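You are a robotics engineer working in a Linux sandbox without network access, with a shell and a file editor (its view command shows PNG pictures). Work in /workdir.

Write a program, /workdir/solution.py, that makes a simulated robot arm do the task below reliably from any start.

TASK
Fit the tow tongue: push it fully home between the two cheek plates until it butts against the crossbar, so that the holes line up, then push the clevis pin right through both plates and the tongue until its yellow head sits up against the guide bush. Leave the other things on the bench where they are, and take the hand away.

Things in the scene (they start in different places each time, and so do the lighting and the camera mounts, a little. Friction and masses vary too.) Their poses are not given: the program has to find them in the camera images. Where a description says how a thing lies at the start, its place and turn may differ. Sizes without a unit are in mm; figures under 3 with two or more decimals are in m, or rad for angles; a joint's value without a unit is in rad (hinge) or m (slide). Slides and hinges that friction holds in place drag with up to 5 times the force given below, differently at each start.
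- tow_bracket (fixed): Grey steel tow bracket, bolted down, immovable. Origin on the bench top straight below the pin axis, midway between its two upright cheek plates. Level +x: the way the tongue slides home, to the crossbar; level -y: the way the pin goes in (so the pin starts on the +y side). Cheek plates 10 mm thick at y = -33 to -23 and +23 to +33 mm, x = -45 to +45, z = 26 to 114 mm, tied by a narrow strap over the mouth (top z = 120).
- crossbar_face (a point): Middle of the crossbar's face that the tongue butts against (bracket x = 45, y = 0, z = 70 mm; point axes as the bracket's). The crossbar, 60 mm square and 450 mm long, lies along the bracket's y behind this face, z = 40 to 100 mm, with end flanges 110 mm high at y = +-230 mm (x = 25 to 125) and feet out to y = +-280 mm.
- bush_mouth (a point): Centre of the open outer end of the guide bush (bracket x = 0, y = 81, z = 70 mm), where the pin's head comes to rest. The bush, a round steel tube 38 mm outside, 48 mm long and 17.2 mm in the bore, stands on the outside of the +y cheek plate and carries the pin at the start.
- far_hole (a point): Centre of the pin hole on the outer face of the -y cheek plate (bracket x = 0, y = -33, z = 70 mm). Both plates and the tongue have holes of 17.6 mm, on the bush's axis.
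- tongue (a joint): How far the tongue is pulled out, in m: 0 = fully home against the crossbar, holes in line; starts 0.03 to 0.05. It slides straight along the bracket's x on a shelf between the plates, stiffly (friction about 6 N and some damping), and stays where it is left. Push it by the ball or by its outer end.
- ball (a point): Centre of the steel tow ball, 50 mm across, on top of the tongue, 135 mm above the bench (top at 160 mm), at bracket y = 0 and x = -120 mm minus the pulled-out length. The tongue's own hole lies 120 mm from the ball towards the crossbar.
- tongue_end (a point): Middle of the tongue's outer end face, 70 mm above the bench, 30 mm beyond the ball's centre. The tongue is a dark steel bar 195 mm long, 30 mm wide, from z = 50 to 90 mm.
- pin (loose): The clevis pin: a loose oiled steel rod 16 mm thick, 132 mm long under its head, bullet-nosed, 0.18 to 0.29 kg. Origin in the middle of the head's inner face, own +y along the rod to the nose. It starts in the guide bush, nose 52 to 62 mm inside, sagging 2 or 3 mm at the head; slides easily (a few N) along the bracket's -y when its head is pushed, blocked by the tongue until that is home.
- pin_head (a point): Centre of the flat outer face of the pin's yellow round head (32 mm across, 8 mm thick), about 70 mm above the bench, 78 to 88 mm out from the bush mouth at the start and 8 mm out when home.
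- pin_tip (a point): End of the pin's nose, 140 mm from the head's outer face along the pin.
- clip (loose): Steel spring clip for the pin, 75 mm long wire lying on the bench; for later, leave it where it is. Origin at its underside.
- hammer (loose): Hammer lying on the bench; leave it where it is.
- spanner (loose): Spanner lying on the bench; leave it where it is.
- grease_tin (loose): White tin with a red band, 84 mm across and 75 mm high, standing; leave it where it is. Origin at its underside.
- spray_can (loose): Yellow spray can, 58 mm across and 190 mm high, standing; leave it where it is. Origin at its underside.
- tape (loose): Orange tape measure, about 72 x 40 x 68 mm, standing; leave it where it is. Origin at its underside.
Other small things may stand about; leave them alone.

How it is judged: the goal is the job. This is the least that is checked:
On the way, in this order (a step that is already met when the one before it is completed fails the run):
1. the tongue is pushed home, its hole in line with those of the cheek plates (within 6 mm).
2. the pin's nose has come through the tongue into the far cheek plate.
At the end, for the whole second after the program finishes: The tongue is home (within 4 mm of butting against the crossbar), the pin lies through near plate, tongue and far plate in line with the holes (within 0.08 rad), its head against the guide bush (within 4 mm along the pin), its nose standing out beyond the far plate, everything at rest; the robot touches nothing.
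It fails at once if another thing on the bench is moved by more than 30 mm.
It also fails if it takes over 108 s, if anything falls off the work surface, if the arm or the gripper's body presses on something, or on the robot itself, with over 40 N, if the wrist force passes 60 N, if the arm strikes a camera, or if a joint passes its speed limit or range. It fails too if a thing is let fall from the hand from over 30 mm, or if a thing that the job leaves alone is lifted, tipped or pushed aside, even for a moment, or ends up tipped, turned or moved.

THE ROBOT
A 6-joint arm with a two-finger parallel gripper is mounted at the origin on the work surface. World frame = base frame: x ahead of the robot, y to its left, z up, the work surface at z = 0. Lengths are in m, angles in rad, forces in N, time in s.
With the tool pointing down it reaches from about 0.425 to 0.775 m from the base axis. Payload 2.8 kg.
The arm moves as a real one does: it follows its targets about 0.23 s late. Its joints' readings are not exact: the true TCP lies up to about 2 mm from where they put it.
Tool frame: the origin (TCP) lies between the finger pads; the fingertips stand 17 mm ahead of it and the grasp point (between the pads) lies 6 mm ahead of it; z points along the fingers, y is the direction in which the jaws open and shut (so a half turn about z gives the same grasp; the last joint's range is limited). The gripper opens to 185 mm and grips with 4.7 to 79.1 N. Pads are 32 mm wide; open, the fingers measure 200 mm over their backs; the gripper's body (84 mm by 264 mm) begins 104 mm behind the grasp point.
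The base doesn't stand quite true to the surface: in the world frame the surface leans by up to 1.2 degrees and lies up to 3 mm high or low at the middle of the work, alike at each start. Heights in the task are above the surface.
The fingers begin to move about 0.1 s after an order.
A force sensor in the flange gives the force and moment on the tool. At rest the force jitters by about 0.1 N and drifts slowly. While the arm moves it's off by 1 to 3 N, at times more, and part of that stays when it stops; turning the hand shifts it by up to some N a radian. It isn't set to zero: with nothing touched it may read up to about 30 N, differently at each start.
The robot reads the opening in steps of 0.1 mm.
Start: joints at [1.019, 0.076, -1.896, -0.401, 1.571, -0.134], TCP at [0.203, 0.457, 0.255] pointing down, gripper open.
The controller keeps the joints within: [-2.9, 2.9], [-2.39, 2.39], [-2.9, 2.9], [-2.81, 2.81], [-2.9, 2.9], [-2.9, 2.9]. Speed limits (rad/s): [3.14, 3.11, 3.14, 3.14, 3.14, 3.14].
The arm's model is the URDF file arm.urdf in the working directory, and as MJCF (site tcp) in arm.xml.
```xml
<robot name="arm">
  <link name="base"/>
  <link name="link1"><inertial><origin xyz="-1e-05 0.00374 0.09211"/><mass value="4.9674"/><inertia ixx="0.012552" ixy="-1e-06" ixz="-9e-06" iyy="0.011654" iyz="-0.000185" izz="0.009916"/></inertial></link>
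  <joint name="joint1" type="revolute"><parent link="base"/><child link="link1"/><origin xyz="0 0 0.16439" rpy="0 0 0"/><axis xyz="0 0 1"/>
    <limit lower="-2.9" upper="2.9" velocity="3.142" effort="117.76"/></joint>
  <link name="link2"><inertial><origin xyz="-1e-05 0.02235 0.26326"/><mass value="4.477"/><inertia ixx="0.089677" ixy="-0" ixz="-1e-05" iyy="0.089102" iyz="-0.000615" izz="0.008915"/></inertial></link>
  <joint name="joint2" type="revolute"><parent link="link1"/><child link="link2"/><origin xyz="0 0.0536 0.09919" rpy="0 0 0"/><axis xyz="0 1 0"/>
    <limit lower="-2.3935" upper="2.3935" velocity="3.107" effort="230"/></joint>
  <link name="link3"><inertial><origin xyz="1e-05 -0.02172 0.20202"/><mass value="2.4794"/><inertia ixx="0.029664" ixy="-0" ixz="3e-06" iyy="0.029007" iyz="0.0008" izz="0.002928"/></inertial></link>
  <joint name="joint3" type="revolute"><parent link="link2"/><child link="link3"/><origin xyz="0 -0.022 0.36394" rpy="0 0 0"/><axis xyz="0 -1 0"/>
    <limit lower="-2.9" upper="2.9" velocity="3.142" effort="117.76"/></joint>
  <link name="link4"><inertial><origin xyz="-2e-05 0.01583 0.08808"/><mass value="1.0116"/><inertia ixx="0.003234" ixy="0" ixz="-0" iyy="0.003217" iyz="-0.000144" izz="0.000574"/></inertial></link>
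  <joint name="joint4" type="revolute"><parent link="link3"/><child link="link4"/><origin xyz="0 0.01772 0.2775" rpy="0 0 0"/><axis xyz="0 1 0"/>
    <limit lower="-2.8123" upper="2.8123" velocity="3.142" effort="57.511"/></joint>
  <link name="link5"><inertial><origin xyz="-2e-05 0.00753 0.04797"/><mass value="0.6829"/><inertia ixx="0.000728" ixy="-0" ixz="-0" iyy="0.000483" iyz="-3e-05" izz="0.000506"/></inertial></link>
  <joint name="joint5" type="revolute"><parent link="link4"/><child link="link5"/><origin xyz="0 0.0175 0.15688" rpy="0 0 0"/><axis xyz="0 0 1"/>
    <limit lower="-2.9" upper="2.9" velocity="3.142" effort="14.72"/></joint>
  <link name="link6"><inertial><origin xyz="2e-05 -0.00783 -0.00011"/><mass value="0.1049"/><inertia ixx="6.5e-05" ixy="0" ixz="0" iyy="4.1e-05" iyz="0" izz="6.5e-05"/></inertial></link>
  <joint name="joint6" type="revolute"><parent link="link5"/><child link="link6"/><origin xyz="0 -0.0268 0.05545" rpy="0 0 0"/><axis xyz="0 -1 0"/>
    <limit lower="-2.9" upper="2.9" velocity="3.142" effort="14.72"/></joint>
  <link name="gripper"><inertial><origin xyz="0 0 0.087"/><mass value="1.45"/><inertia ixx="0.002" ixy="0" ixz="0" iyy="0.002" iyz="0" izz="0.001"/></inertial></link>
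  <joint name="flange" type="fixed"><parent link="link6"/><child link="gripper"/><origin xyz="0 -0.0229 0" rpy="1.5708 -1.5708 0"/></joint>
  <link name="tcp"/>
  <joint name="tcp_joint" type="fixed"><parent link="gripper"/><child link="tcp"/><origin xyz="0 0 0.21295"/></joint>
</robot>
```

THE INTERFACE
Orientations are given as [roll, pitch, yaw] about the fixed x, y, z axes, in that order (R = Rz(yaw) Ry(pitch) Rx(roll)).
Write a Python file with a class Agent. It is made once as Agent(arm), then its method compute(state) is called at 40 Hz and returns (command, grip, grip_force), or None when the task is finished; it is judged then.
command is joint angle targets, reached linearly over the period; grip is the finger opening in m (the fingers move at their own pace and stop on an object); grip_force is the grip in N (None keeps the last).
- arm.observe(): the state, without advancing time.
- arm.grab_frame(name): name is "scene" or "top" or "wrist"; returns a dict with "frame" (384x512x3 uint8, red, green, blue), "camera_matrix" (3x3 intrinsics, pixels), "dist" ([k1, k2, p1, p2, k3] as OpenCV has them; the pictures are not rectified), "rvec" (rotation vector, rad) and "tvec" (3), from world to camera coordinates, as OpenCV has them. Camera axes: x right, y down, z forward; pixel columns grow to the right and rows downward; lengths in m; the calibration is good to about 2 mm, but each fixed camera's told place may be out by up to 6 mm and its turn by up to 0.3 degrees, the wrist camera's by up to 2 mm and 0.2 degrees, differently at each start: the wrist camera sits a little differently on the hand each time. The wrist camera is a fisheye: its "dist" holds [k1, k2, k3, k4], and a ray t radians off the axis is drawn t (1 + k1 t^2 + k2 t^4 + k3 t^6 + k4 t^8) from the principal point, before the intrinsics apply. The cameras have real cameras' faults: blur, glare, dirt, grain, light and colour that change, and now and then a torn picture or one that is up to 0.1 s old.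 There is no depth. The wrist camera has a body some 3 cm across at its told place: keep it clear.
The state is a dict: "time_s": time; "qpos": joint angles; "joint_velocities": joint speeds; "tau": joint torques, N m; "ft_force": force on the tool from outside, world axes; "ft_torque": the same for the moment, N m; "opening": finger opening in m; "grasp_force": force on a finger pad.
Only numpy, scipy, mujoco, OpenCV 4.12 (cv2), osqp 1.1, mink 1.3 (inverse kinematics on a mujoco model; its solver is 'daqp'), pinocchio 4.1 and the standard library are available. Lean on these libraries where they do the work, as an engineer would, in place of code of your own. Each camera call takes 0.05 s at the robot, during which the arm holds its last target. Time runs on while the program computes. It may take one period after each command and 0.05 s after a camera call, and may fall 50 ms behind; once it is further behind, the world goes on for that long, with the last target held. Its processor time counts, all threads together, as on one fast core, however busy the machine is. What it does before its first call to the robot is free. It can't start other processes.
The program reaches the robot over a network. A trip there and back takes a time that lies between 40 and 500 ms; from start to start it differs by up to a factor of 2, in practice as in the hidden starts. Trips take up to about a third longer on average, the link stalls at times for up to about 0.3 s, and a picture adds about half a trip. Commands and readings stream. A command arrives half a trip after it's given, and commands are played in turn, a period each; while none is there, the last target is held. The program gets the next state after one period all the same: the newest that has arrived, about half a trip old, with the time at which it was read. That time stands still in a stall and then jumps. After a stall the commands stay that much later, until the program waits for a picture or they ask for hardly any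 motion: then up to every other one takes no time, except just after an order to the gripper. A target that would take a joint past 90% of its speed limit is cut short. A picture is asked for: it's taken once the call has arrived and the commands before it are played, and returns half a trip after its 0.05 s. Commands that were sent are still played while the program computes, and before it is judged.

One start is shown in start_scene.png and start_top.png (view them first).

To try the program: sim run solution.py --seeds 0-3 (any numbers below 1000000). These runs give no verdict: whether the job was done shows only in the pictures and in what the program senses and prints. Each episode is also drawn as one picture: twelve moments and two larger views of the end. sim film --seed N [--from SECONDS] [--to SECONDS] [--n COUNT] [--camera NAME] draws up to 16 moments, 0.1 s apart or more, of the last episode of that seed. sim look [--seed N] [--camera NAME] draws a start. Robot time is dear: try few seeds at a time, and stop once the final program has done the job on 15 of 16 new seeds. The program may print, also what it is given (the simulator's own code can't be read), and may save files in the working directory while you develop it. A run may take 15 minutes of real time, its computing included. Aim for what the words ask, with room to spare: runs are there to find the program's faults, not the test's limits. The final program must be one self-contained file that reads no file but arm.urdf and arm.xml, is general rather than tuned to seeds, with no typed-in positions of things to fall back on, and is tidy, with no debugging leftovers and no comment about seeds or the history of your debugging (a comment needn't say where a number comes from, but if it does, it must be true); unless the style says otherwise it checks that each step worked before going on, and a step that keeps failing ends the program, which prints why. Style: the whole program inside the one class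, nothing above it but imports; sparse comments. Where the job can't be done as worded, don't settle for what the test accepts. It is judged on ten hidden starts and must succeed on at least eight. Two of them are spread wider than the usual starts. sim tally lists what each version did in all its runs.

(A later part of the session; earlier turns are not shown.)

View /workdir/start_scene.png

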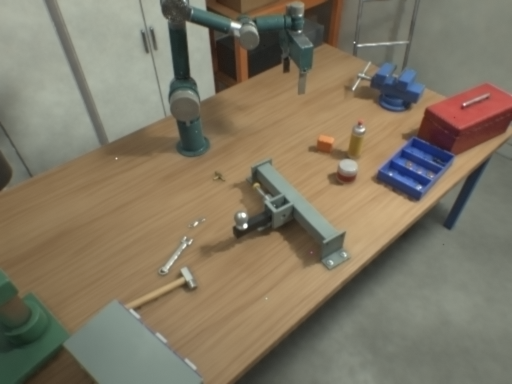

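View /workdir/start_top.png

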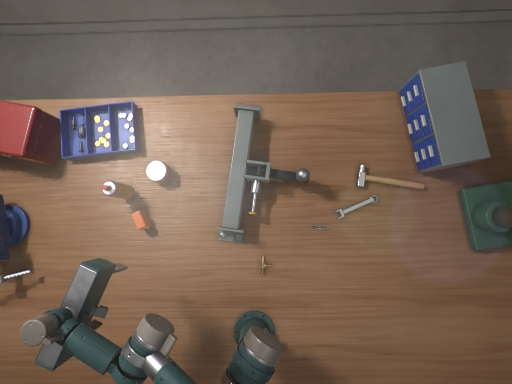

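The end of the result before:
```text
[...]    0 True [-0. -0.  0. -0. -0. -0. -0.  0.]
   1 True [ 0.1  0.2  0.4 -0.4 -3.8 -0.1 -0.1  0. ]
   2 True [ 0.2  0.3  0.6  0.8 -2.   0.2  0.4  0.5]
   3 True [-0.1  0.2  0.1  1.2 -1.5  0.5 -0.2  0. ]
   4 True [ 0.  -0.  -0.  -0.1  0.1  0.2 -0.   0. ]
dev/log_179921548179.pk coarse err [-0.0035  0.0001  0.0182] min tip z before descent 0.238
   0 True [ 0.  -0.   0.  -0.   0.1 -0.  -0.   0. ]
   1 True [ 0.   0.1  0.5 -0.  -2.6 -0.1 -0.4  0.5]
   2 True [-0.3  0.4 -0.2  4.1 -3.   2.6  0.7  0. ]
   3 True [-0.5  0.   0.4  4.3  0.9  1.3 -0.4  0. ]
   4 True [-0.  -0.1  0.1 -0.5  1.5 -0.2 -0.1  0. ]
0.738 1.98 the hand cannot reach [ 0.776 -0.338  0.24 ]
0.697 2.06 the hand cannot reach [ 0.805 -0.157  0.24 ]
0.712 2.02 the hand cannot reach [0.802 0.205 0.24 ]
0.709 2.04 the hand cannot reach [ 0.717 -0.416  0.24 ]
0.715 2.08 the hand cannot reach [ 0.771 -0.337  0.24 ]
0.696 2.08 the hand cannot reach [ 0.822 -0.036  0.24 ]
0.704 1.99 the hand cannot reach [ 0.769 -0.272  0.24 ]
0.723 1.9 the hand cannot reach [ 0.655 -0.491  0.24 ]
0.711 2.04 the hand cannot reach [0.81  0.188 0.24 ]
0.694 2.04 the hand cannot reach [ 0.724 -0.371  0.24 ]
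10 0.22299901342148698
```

```bash
cd /workdir; sim run solution.py --seeds 1000-1003
```

```bash
cd /workdir; cat solution.py
```

```text
seed 1000: ran (66.81 s, 2.27 s of it while the program computed)
  peaks (forces smoothed over 0.04 s; joint_speed as a share of its limit): {'wrist_N': 22.1, 'joint_speed': 0.36}
  printed:
    The tongue is home: it dragged 13 N, butted, and is seen 1.3 mm out.
    The pin is home: it dragged 1 N, butted, and is seen 0.0 mm out.
seed 1001: ran (67.8 s, 1.72 s of it while the program computed)
  peaks (forces smoothed over 0.04 s; joint_speed as a share of its limit): {'wrist_N': 22.43, 'joint_speed': 0.36}
  printed:
    The tongue is home: it dragged 13 N, butted, and is seen 1.3 mm out.
    The pin is home: it dragged 1 N, butted, and is seen 0.0 mm out.
seed 1002: ran (67.79 s, 2.24 s of it while the program computed)
  peaks (forces smoothed over 0.04 s; joint_speed as a share of its limit): {'wrist_N': 22.42, 'joint_speed': 0.35}
  printed:
    The tongue is home: it dragged 12 N, butted, and is seen 1.0 mm out.
    The pin is home: it dragged 1 N, butted, and is seen 0.5 mm out.
seed 1003: ran (67.76 s, 2.12 s of it while the program computed)
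  peaks (forces smoothed over 0.04 s; joint_speed as a share of its limit): {'wrist_N': 22.3, 'joint_speed': 0.36}
  printed:
    The tongue is home: it dragged 12 N, butted, and is seen 1.0 mm out.
    The pin is home: it dragged 1 N, butted, and is seen 0.5 mm out.
seed 1000 drawn, picture: /workdir/pics/film_11_1000.png
seed 1001 drawn, picture: /workdir/pics/film_11_1001.png
seed 1002 drawn, picture: /workdir/pics/film_11_1002.png
seed 1003 drawn, picture: /workdir/pics/film_11_1003.png
4 run
```

```text
import itertools

import cv2
import mujoco
import numpy as np
from scipy.spatial.transform import Rotation


class Agent:
    class Failure(Exception):
        pass

    # An estimate holds the bracket's position and roll, pitch, yaw, then how far
    # the tongue and the pin stand out from home. A part is named by its index in it.
    YAW, TONGUE, PIN, FIXED = 5, 6, 7, -1
    SLIDE = {TONGUE: np.array([-1.0, 0.0, 0.0]), PIN: np.array([0.0, 1.0, 0.0])}

    # Shapes in the bracket's frame with tongue and pin home; BOXES and RODS in mm.
    BOXES = [
        (FIXED, (45, -225, 40), (105, 225, 100)),
        (FIXED, (25, 225, 0), (125, 235, 110)),
        (FIXED, (25, -235, 0), (125, -225, 110)),
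        (FIXED, (-45, 23, 26), (45, 33, 114)),
        (FIXED, (-45, -33, 26), (45, -23, 114)),
        (FIXED, (-45, -33, 114), (-31, 33, 120)),
        (TONGUE, (-150, -15, 50), (45, 15, 90)),
    ]
    RODS = [(FIXED, 33, 81, 19), (PIN, -51, 81, 8), (PIN, 81, 89, 16)]  # y from, y to, radius
    AXIS_Z, HEAD_Y = 0.070, 0.089
    BALL, BALL_RADIUS = np.array([-0.120, 0.0, 0.135]), 0.025

    # face: the point pushed, when home; out: furthest out at the start; jam: force that stops the
    # push short of home; within: how near home the camera must then see the part.
    PUSHES = {
        TONGUE: dict(name="tongue", face=BALL - [BALL_RADIUS, 0, 0], out=0.05, speed=0.006, jam=42, within=0.0035),
        PIN: dict(name="pin", face=(0, HEAD_Y, AXIS_Z + 0.004), out=0.08, speed=0.005, jam=14, within=0.0025),
    }
    CREEP, CREEP_ZONE, STAND_OFF = 0.0015, 0.010, 0.011
    BUTT_FORCE, MAX_FORCE, GRIP_FORCE = 8.0, 48.0, 60.0
    FINGER = 0.008  # from the TCP to the back of a shut finger
    CLEAR_Z, LOOK_REACH = 0.24, 0.74
    LOOK_SPOTS = [(-0.085, -0.05, 0.28), (-0.085, 0.08, 0.28)]  # TCP in the bracket's frame
    JOINT_PACE = np.array([0.6, 0.5, 0.5, 0.7, 0.9, 1.1])
    DT = 0.025

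    def __init__(self, arm):
        cv2.setNumThreads(1)
        self.arm = arm
        self.model = mujoco.MjModel.from_xml_path("arm.xml")
        self.data = mujoco.MjData(self.model)
        self.shapes = self.build_shapes()
        self.shapes_data = mujoco.MjData(self.shapes)
        self.state = self.q = self.est = None
        self.steps = self.job()

    def compute(self, state):
        self.state = state
        if self.q is None:
            self.q = np.array(state["qpos"])
        try:
            next(self.steps)
        except StopIteration:
            return None
        except self.Failure as why:
            print("Stopped:", why)
            return None
        return self.q.copy(), 0.0, self.GRIP_FORCE

    # ---- the job

    def job(self):
        yield from self.locate()
        yield from self.seat(self.TONGUE)
        yield from self.seat(self.PIN)

    def locate(self):
        for camera in ("top", "scene", "top"):
            self.est = self.find_bracket(self.picture(camera, self.arm.grab_frame(camera)))
            if not 0.4 < np.linalg.norm(self.est[:2]) < 0.85:
                continue
            views = []
            for spot in self.LOOK_SPOTS:
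                views.append((yield from self.look_from(spot)))
            self.est, clear = self.fit(self.align(self.est, views[0]), views)
            if clear:
                return
        raise self.Failure("the bracket was not recognised in the pictures")

    def seat(self, part):
        task = self.PUSHES[part]
        out, drag = max(task["out"], self.est[part]), 0.0
        for attempt in range(3):
            butted, out, drag = yield from self.push(part, out, drag, self.BUTT_FORCE + 4 * attempt)
            seen = (yield from self.confirm_home(part)) if butted else None
            if seen is not None:
                print(f"The {task['name']} is home: it dragged {drag:.0f} N, butted, and is seen {seen * 1000:.1f} mm out.")
                return
            print(f"The {task['name']} is not confirmed home; the finger stopped {out * 1000:.0f} mm short.")
        raise self.Failure(f"the {task['name']} does not go home")

    def confirm_home(self, part):
        for _ in range(3):
            est, clear = self.fit(self.est, [(yield from self.look_from(self.LOOK_SPOTS[-1]))])
            if clear and abs(est[part]) < self.PUSHES[part]["within"]:
                return est[part]
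        return None

    def look_from(self, spot):
        place = self.to_world(self.est, np.array(spot))
        place[:2] *= min(1, self.LOOK_REACH / np.linalg.norm(place[:2]))
        yield from self.travel(place, self.hand_axes(self.PIN))
        yield from self.settle()
        return self.picture("wrist", self.arm.grab_frame("wrist"), self.tcp(self.q))

    def push(self, part, out, drag, margin):
        """Push a part with the back of the shut fingers until it resists by margin more than its drag.

        Returns whether it butted near home, how far short the finger stopped, and the drag felt.
        """
        task = self.PUSHES[part]
        way = -self.axes(self.est) @ self.SLIDE[part]
        home = self.to_world(self.est, np.array(task["face"])) - way * self.FINGER
        turn = self.hand_axes(part)
        target = home - way * (out + self.STAND_OFF)
        yield from self.travel(np.r_[target[:2], self.CLEAR_Z], turn)
        yield from self.line(target, 0.1)
        yield from self.settle()

        zero = np.array(self.state["ft_force"])
        felt, aside, butted = [drag], np.zeros(3), False
        while True:
            force = self.state["ft_force"] - zero
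            against = -force @ way
            left = (home - self.tcp(self.state["qpos"])[0]) @ way
            near = left < self.CREEP_ZONE
            if not near:
                felt.append(against)
            elif against > max(drag, np.median(felt[-30:])) + margin:
                butted = True
                break
            overrun = left < -self.CREEP_ZONE or (target - home) @ way > 0.03
            if overrun or np.linalg.norm(force) > (self.MAX_FORCE if near else task["jam"]):
                break
            # The arm gives under load; yield sideways so that the finger only pushes along the slide.
            sideways = force + against * way
            sideways *= max(0, 1 - 2 / (np.linalg.norm(sideways) + 1e-9))
            aside = np.clip(aside + 7e-5 * sideways * self.DT, -0.004, 0.004)
            target = target + way * (self.CREEP if near else task["speed"]) * self.DT
            self.q = self.solve(target + aside, turn, self.q)
            yield

        yield from self.line(home - way * (left + self.STAND_OFF), 0.05)
        yield from self.line(np.r_[self.tcp(self.q)[0][:2], self.CLEAR_Z], 0.15)
        return butted, max(left, 0), max(drag, np.median(felt[-30:]))

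    # ---- motion

    def hand_axes(self, part):
        """Fingers square to the bench, their backs square to the way the part slides."""
        turn = -np.pi / 2 if part == self.TONGUE else 0.0
        if np.sin(self.est[self.YAW] - np.arctan2(self.est[1], self.est[0])) < 0:
            turn = -turn
        return self.axes(self.est) @ Rotation.from_euler("xyz", [np.pi, 0, turn]).as_matrix()

    def tcp(self, q):
        self.data.qpos[:] = q
        mujoco.mj_kinematics(self.model, self.data)
        site = self.data.site("tcp")
        return site.xpos.copy(), site.xmat.reshape(3, 3).copy()

    def solve(self, place, turn, q):
        jacobian = np.zeros((6, 6))
        for _ in range(60):
            at, axes = self.tcp(q)
            error = np.r_[place - at, Rotation.from_matrix(turn @ axes.T).as_rotvec()]
            if np.abs(error).max() < 1e-6:
                q = (q + np.pi) % (2 * np.pi) - np.pi
                if np.all(np.abs(q) < self.model.jnt_range[:, 1] - 0.02):
                    return q
                break
            mujoco.mj_comPos(self.model, self.data)
            mujoco.mj_jacSite(self.model, self.data, jacobian[:3], jacobian[3:], self.data.site("tcp").id)
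            step = np.linalg.lstsq(jacobian, error)[0]
            q = q + step * min(1, 0.3 / np.abs(step).max())
        raise self.Failure(f"the hand cannot reach {np.round(place, 3)}")

    def ramp(self, seconds):
        u = np.linspace(0, 1, int(seconds / self.DT) + 1)[1:]
        return u * u * (3 - 2 * u)

    def travel(self, place, turn):
        start = self.q
        change = self.solve(place, turn, start) - start
        for u in self.ramp(0.6 + np.max(np.abs(change) / self.JOINT_PACE)):
            self.q = start + u * change
            yield

    def line(self, place, speed):
        start, turn = self.tcp(self.q)
        for u in self.ramp(0.3 + np.linalg.norm(place - start) / speed):
            self.q = self.solve(start + u * (place - start), turn, self.q)
            yield

    def settle(self):
        still = 0
        for _ in range(int(4 / self.DT)):
            yield
            there = np.abs(self.state["qpos"] - self.q).max() < 0.003
            still = still + 1 if there and np.abs(self.state["joint_velocities"]).max() < 0.01 else 0
            if still >= 8:
                return
        raise self.Failure("the arm does not settle on its target")

    # ---- vision

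    def build_shapes(self):
        spec = mujoco.MjSpec()
        kind = mujoco.mjtGeom
        body = {part: spec.worldbody.add_body(mocap=True) for part in (self.TONGUE, self.PIN, "hand")}
        body[self.FIXED] = spec.worldbody
        for part, low, high in self.BOXES:
            low, high = np.array(low) / 1000, np.array(high) / 1000
            body[part].add_geom(type=kind.mjGEOM_BOX, pos=(low + high) / 2, size=(high - low) / 2)
        for part, y0, y1, radius in self.RODS:
            body[part].add_geom(type=kind.mjGEOM_CYLINDER, size=[radius / 1000, 0, 0],
                                fromto=[0, y0 / 1000, self.AXIS_Z, 0, y1 / 1000, self.AXIS_Z])
        body[self.TONGUE].add_geom(pos=self.BALL, size=[self.BALL_RADIUS, 0, 0])
        body["hand"].add_geom(type=kind.mjGEOM_BOX, pos=[0, 0, -0.04], size=[0.019, 0.012, 0.06])
        body["hand"].add_geom(type=kind.mjGEOM_BOX, pos=[0, 0, -0.1], size=[0.02, 0.14, 0.002])
        return spec.compile()

    def picture(self, name, shot, hand=None):
        turn = Rotation.from_rotvec(np.ravel(shot["rvec"])).as_matrix()
        rgb = cv2.medianBlur(shot["frame"], 3).astype(np.float32)
        lab = cv2.GaussianBlur(cv2.cvtColor(rgb / 255, cv2.COLOR_RGB2Lab), (0, 0), 0.8)
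        slope = np.stack([cv2.Sobel(lab, cv2.CV_32F, 1, 0), cv2.Sobel(lab, cv2.CV_32F, 0, 1)], -1) / 8
        return dict(shot, name=name, rgb=rgb, slope=slope.reshape(*rgb.shape[:2], 6), hand=hand,
                    eye=-turn.T @ np.ravel(shot["tvec"]))

    @staticmethod
    def project(view, points):
        lens = cv2.fisheye if view["name"] == "wrist" else cv2
        args = [np.asarray(view[key], float) for key in ("rvec", "tvec", "camera_matrix", "dist")]
        return lens.projectPoints(np.ascontiguousarray(points).reshape(-1, 1, 3), *args)[0].reshape(-1, 2)

    @staticmethod
    def axes(est):
        return Rotation.from_euler("xyz", est[3:6]).as_matrix()

    def to_world(self, est, points, parts=FIXED):
        for part, way in self.SLIDE.items():
            points = points + np.multiply.outer(np.equal(parts, part), way * est[part])
        return points @ self.axes(est).T + est[:3]

    def outline(self, est, view, step=0.004):
        """The model's visible edges: points, the part each is on, and their normals in the picture."""
        axes = self.axes(est)
        eye = axes.T @ (view["eye"] - est[:3])
        shift = {part: way * est[part] for part, way in self.SLIDE.items()} | {self.FIXED: 0}
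        curves = []

        def line(part, a, b):
            curves.append((part, np.linspace(a, b, max(3, int(np.linalg.norm(b - a) / step)))))

        def circle(part, centre, u, v):
            angle = np.linspace(0, 2 * np.pi, 48)[:, None]
            curves.append((part, centre + u * np.cos(angle) + v * np.sin(angle)))

        for part, low, high in self.BOXES:
            for a, b in itertools.combinations(np.array(list(itertools.product(*zip(low, high)))), 2):
                if np.count_nonzero(a - b) == 1:
                    line(part, a / 1000, b / 1000)
        for part, y0, y1, radius in self.RODS:
            ends = [np.array([0, y / 1000, self.AXIS_Z]) for y in (y0, y1)]
            side = np.cross(eye - ends[0], [0, 1, 0])
            side *= radius / 1000 / np.linalg.norm(side)
            for sign, end in zip((1, -1), ends):
                line(part, ends[0] + sign * side, ends[1] + sign * side)
                circle(part, end, side, np.cross(side, [0, 1, 0]))
        across = np.linalg.svd((eye - self.BALL - shift[self.TONGUE])[None])[2][1:]
        circle(self.TONGUE, self.BALL, *(across * self.BALL_RADIUS))

        points = np.vstack([(c[1:] + c[:-1]) / 2 for _, c in curves])
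        along = np.vstack([c[1:] - c[:-1] for _, c in curves])
        parts = np.concatenate([np.full(len(c) - 1, part) for part, c in curves])
        world = self.to_world(est, points, parts)

        data = self.shapes_data
        data.mocap_pos[:] = shift[self.TONGUE], shift[self.PIN], (0, 0, -1)
        if view["hand"] is not None:
            data.mocap_pos[2] = axes.T @ (view["hand"][0] - est[:3])
            data.mocap_quat[2] = Rotation.from_matrix(axes.T @ view["hand"][1]).as_quat(scalar_first=True)
        mujoco.mj_kinematics(self.shapes, data)
        rays = (world - view["eye"]) @ axes
        hit = np.zeros(1, np.int32)
        share = np.array([mujoco.mj_ray(self.shapes, data, eye, ray, None, 1, -1, hit) for ray in rays])
        seen = (share < 0) | ((1 - share) * np.linalg.norm(rays, axis=1) < 0.006)

        pixels = self.project(view, world)
        tangent = self.project(view, self.to_world(est, points + along, parts)) - pixels
        length = np.linalg.norm(tangent, axis=1)
        seen &= (length > 0.3 * np.median(length)) & np.all((pixels > 6) & (pixels < (505, 377)), axis=1)
        return points[seen], parts[seen], tangent[seen, ::-1] * (1, -1) / length[seen, None]

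    @staticmethod
    def contrast(view, pixels, normals):
        """Colour slope across the edge, less the slope along it; pixels is (trials, points, 2)."""
        at = pixels.astype(np.float32)
        planes = [cv2.remap(view["slope"][..., i:i + 2], at, None, cv2.INTER_LINEAR) for i in (0, 2, 4)]
        across = np.linalg.norm([(p * normals).sum(-1) for p in planes], axis=0)
        along = np.linalg.norm([(p * normals[:, ::-1] * (1, -1)).sum(-1) for p in planes], axis=0)
        return np.maximum(across - along, 0)

    def search(self, est, views, offsets, part=FIXED):
        """The offset from the estimate that lays a part's edges best on the pictures."""
        score = np.zeros(len(offsets))
        for view in views:
            points, parts, normals = self.outline(est, view)
            points, parts, normals = (a[parts == part] for a in (points, parts, normals))
            if len(points):
                pixels, jacobian = self.linearise(est, view, points, parts)
                trials = pixels + np.einsum("pik,tk->tpi", jacobian, offsets)
                score += np.tanh(self.contrast(view, trials, normals) / 4).sum(1)
        return est + offsets[np.argmax(score)]

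    def linearise(self, est, view, points, parts):
        pixels = [self.project(view, self.to_world(est + d, points, parts))
                  for d in np.vstack([np.zeros(8), np.eye(8) * 1e-4])]
        return pixels[0], (np.stack(pixels[1:], -1) - pixels[0][..., None]) / 1e-4

    def refine(self, est, views):
        """Robust fit of the edges; also returns the share of each part's edges that was found."""
        slack = np.array([1, 1, 0.005, 0.012, 0.012, 1, 0.02, 0.02])
        for reach in (4, 3, 2.5, 2, 2):
            steps = np.arange(-2 * reach, 2 * reach + 0.1, 0.25)
            rows, gaps, trust, owner = [], [], [], []
            for view in views:
                points, parts, normals = self.outline(est, view)
                pixels, jacobian = self.linearise(est, view, points, parts)
                profile = self.contrast(view, pixels + steps[:, None, None] * normals, normals)
                peaks = profile[1:-1] * (profile[1:-1] >= np.maximum(profile[:-2], profile[2:]))
                best = np.argmax(peaks * np.exp(-0.5 * (steps[1:-1, None] / reach) ** 2), axis=0)
                rows.append(np.einsum("pi,pik->pk", normals, jacobian))
                gaps.append(steps[1:-1][best])
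                trust.append(np.tanh(peaks[best, np.arange(len(best))] / 3) ** 2)
                owner.append(parts)
            rows, gaps, trust, owner = map(np.concatenate, (rows, gaps, trust, owner))
            to_level = -est * [0, 0, 1, 1, 1, 0, 0, 0] / slack ** 2
            change = np.zeros(8)
            for _ in range(6):
                weighted = rows.T * trust / (1 + ((gaps - rows @ change) / (0.4 * reach)) ** 2) / 10
                change = np.linalg.solve(weighted @ rows + np.diag(slack ** -2), weighted @ gaps + to_level)
            est = est + change
        found = (np.abs(gaps - rows @ change) < 1.5) & (trust > 0.2)
        return est, {part: found[owner == part].sum() / max(20, np.sum(owner == part))
                     for part in (self.FIXED, self.TONGUE)}

    def find_bracket(self, view):
        """Match the bracket's grey silhouette against the wood over the arm's reach, at every turn."""
        cell, half, corner = 0.004, 80, np.array([0.0, -0.8])
        xs, ys = np.meshgrid(np.arange(290), np.arange(400))
        plane = np.dstack([corner[0] + xs * cell, corner[1] + ys * cell, np.full(xs.shape, 0.09)])
        pixels = self.project(view, plane).reshape(*xs.shape, 2).astype(np.float32)
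        rgb = cv2.remap(view["rgb"], pixels, None, cv2.INTER_LINEAR, borderMode=cv2.BORDER_REPLICATE)
        warmth = (rgb[..., 0] - rgb[..., 2]) / (rgb.sum(-1) + 30)
        wood = np.percentile(warmth, 70)
        grey = np.clip(1 - warmth / wood, 0, 1).astype(np.float32)

        shape = np.zeros((2 * half + 1,) * 2, np.uint8)
        for low, high in [b[1:] for b in self.BOXES] + [((-190, -18), (45, 18)), ((-19, 0), (19, 81)), ((-8, 0), (8, 160))]:
            cv2.rectangle(shape, *(np.rint(np.array(c[:2]) / 1000 / cell + half).astype(int) for c in (low, high)), 1, -1)
        rim = cv2.dilate(shape, np.ones((15, 15), np.uint8)) - shape
        template = (shape / shape.sum() - rim / rim.sum()).astype(np.float32)
        matches = []
        for degrees in range(0, 360, 3):
            turned = cv2.warpAffine(template, cv2.getRotationMatrix2D((half, half), -degrees, 1), template.shape)
            _, score, _, place = cv2.minMaxLoc(cv2.matchTemplate(grey, turned, cv2.TM_CCORR))
            matches.append((score, place, degrees))
        _, place, degrees = max(matches)
        return np.r_[corner + (np.array(place) + half) * cell, 0, 0, 0, np.radians(degrees), 0.04, 0.075]

    def align(self, est, view):
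        span = np.arange(-0.024, 0.025, 0.002)
        grid = np.array(list(itertools.product(span, span, np.arange(-0.045, 0.046, 0.015))))
        return self.search(est, [view], grid @ np.eye(8)[[0, 1, self.YAW]])

    def find_head(self, est, view):
        """How far the pin stands out, from the yellow of its head along the bush's axis."""
        outs = np.arange(-0.016, 0.105, 0.0005)
        arc = np.linspace(-1.1, 1.1, 15)
        rim = np.column_stack([0.016 * np.sin(arc), np.full(15, self.HEAD_Y - 0.004), self.AXIS_Z + 0.016 * np.cos(arc)])
        points = rim + outs[:, None, None] * self.SLIDE[self.PIN]
        pixels = self.project(view, self.to_world(est, points.reshape(-1, 3))).reshape(len(outs), -1, 2)
        red, green, blue = cv2.remap(view["rgb"], pixels.astype(np.float32), None, cv2.INTER_LINEAR).T
        yellow = (green - blue - np.abs(red - green)).mean(0)
        score = np.convolve(yellow, np.r_[-np.ones(8), np.ones(17), -np.ones(8)] / 16, "same")
        best = 16 + np.argmax(score[16:-16])
        return outs[best], score[best]

    def fit(self, est, views):
        """Fit bracket, tongue and pin; also returns whether all three were seen clearly."""
        for _ in range(2):
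            offsets = np.outer(np.arange(-0.008, 0.065, 0.0005) - est[self.TONGUE], np.eye(8)[self.TONGUE])
            est = self.search(est, views, offsets, self.TONGUE)
            est[self.PIN], _ = self.find_head(est, views[-1])
            est, found = self.refine(est, views)
        est[self.PIN], yellow = self.find_head(est, views[-1])
        return est, found[self.FIXED] > 0.35 and found[self.TONGUE] > 0.25 and yellow > 3
```

```bash
cd /workdir; sim run solution.py --seeds 1004-1009 | grep -v drawn
```

```text
seed 1004: ran (68.05 s, 2.2 s of it while the program computed)
  peaks (forces smoothed over 0.04 s; joint_speed as a share of its limit): {'wrist_N': 22.41, 'joint_speed': 0.35}
  printed:
    The tongue is home: it dragged 13 N, butted, and is seen 1.1 mm out.
    The pin is home: it dragged 1 N, butted, and is seen 1.0 mm out.
seed 1005: ran (65.76 s, 2.05 s of it while the program computed)
  peaks (forces smoothed over 0.04 s; joint_speed as a share of its limit): {'wrist_N': 23.23, 'joint_speed': 0.36}
  printed:
    The tongue is home: it dragged 13 N, butted, and is seen 1.0 mm out.
    The pin is home: it dragged 1 N, butted, and is seen 0.0 mm out.
seed 1006: ran (64.98 s, 2.15 s of it while the program computed)
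  peaks (forces smoothed over 0.04 s; joint_speed as a share of its limit): {'wrist_N': 23.13, 'joint_speed': 0.35}
  printed:
    The tongue is home: it dragged 12 N, butted, and is seen 0.4 mm out.
    The pin is home: it dragged 1 N, butted, and is seen 0.0 mm out.
seed 1007: ran (64.58 s, 1.72 s of it while the program computed)
  peaks (forces smoothed over 0.04 s; joint_speed as a share of its limit): {'wrist_N': 21.82, 'joint_speed': 0.35}
  printed:
    The tongue is home: it dragged 12 N, butted, and is seen 0.5 mm out.
    The pin is home: it dragged 1 N, butted, and is seen 0.5 mm out.
seed 1008: ran (67.54 s, 2.0 s of it while the program computed)
  peaks (forces smoothed over 0.04 s; joint_speed as a share of its limit): {'wrist_N': 21.86, 'joint_speed': 0.36}
  printed:
    The tongue is home: it dragged 13 N, butted, and is seen 1.0 mm out.
    The pin is home: it dragged 1 N, butted, and is seen 0.0 mm out.
seed 1009: ran (65.96 s, 1.99 s of it while the program computed)
  peaks (forces smoothed over 0.04 s; joint_speed as a share of its limit): {'wrist_N': 21.93, 'joint_speed': 0.35}
  printed:
    The tongue is home: it dragged 11 N, butted, and is seen 0.8 mm out.
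    The pin is home: it dragged 1 N, butted, and is seen 0.5 mm out.
6 run
```

```bash
cd /workdir; sim run solution.py --seeds 1010-1015 | grep -v drawn; sim tally; python -c "
import cv2,glob,numpy as np
im=[cv2.imread(glob.glob(f'pics/film_*_{s}.png')[0]) for s in range(1000,1016)]
t=[np.hstack([a[760:960,260:440],cv2.resize(a[675:,600:],(320,240))[20:220]]) for a in im]
cv2.imwrite('m.png',np.vstack([np.hstack(t[i:i+4]) for i in range(0,16,4)]))"
```

View /workdir/m.png

```text
seed 1010: ran (67.46 s, 1.92 s of it while the program computed)
  peaks (forces smoothed over 0.04 s; joint_speed as a share of its limit): {'wrist_N': 22.8, 'joint_speed': 0.35}
  printed:
    The tongue is home: it dragged 13 N, butted, and is seen 0.6 mm out.
    The pin is home: it dragged 1 N, butted, and is seen -0.5 mm out.
seed 1011: ran (63.98 s, 2.02 s of it while the program computed)
  peaks (forces smoothed over 0.04 s; joint_speed as a share of its limit): {'wrist_N': 21.29, 'joint_speed': 0.35}
  printed:
    The tongue is home: it dragged 9 N, butted, and is seen 0.1 mm out.
    The pin is home: it dragged 1 N, butted, and is seen 0.0 mm out.
seed 1012: ran (69.53 s, 2.08 s of it while the program computed)
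  peaks (forces smoothed over 0.04 s; joint_speed as a share of its limit): {'wrist_N': 24.14, 'joint_speed': 0.36}
  printed:
    The tongue is home: it dragged 12 N, butted, and is seen 0.8 mm out.
    The pin is home: it dragged 1 N, butted, and is seen 0.0 mm out.
seed 1013: ran (68.14 s, 2.18 s of it while the program computed)
  peaks (forces smoothed over 0.04 s; joint_speed as a share of its limit): {'wrist_N': 22.97, 'joint_speed': 0.35}
  printed:
    The tongue is home: it dragged 13 N, butted, and is seen 1.1 mm out.
    The pin is home: it dragged 1 N, butted, and is seen 0.0 mm out.
seed 1014: ran (67.25 s, 1.68 s of it while the program computed)
  peaks (forces smoothed over 0.04 s; joint_speed as a share of its limit): {'wrist_N': 19.6, 'joint_speed': 0.36}
  printed:
    The tongue is home: it dragged 9 N, butted, and is seen 1.5 mm out.
    The pin is home: it dragged 1 N, butted, and is seen 0.5 mm out.
seed 1015: ran (63.39 s, 1.62 s of it while the program computed)
  peaks (forces smoothed over 0.04 s; joint_speed as a share of its limit): {'wrist_N': 21.86, 'joint_speed': 0.35}
  printed:
    The tongue is home: it dragged 13 N, butted, and is seen -0.0 mm out.
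    The pin is home: it dragged 1 N, butted, and is seen -0.5 mm out.
6 run
version 1, dev/survey.py: 1 runs, on seeds 0; peak wrist force 2 N, highest fall 0 mm, largest shift of a thing to be left alone 0 mm
version 2, dev/rec.py: 1 runs, on seeds 0; peak wrist force 25 N, highest fall 0 mm, largest shift of a thing to be left alone 0 mm
version 3, dev/rec.py: 1 runs, on seeds 7; peak wrist force 32 N, highest fall 0 mm, largest shift of a thing to be left alone 0 mm
version 4, dev/reach.py: 1 runs, on seeds 2; peak wrist force 1 N, highest fall 0 mm, largest shift of a thing to be left alone 0 mm
version 5, dev/rec.py: 3 runs, on seeds 11,13,29; peak wrist force 25 N, highest fall 0 mm, largest shift of a thing to be left alone 0 mm
version 6, solution.py as it stands: 16 runs, on seeds 1000-1015; peak wrist force 24 N, highest fall 0 mm, largest shift of a thing to be left alone 0 mm
```

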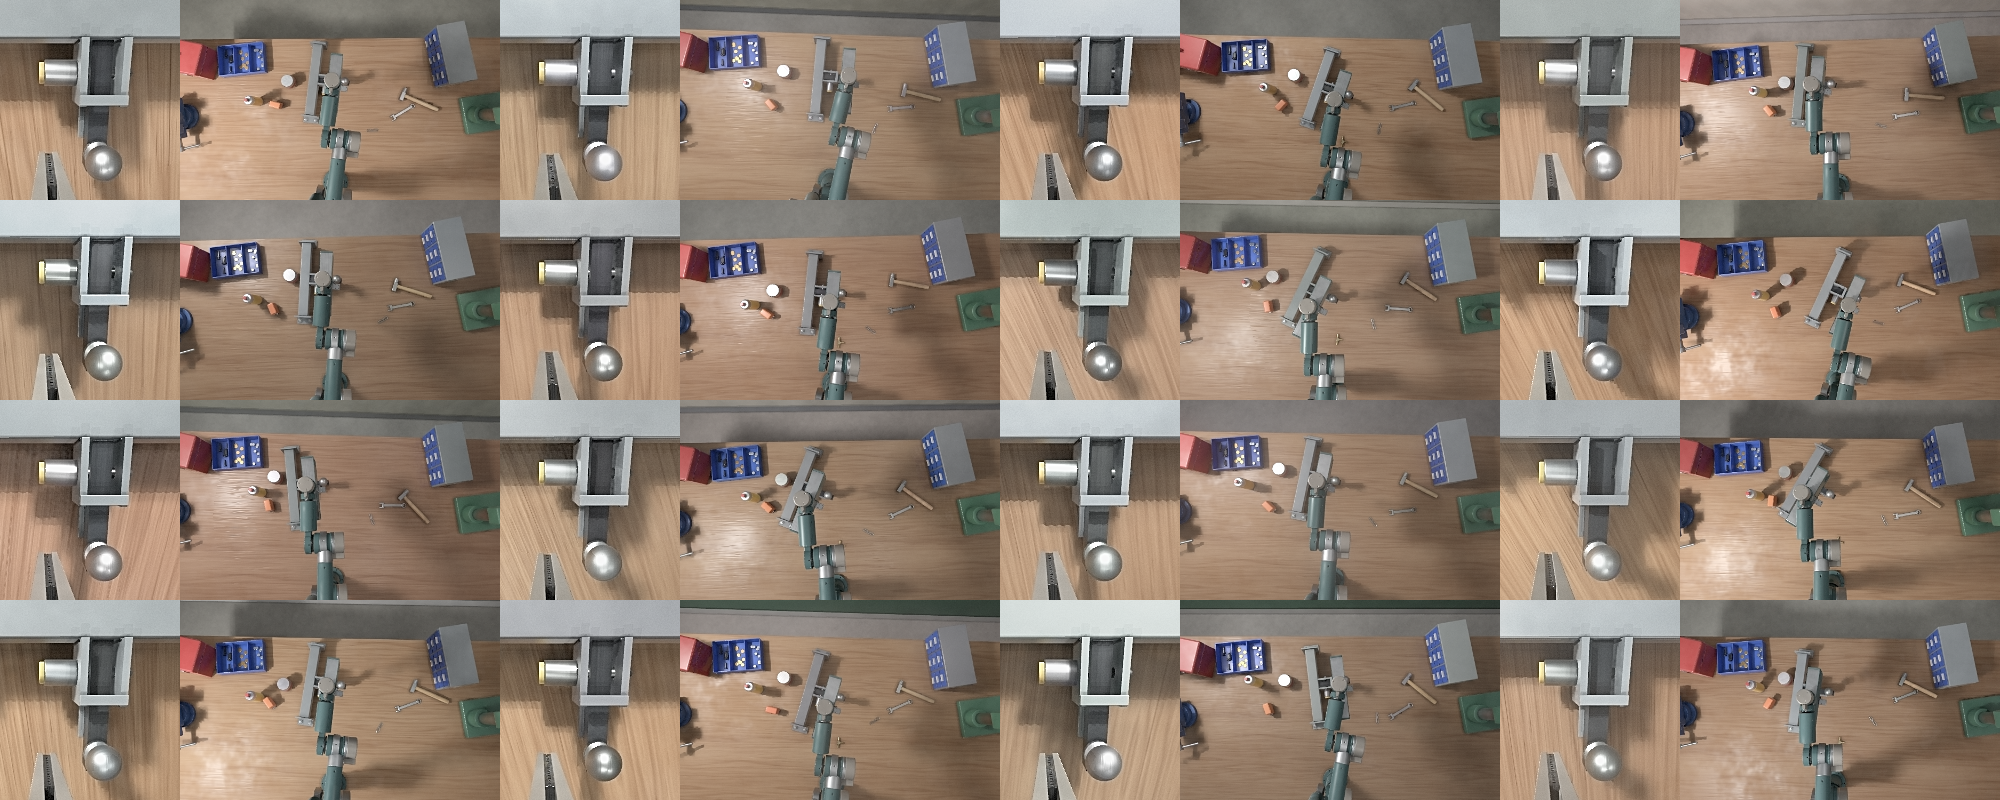

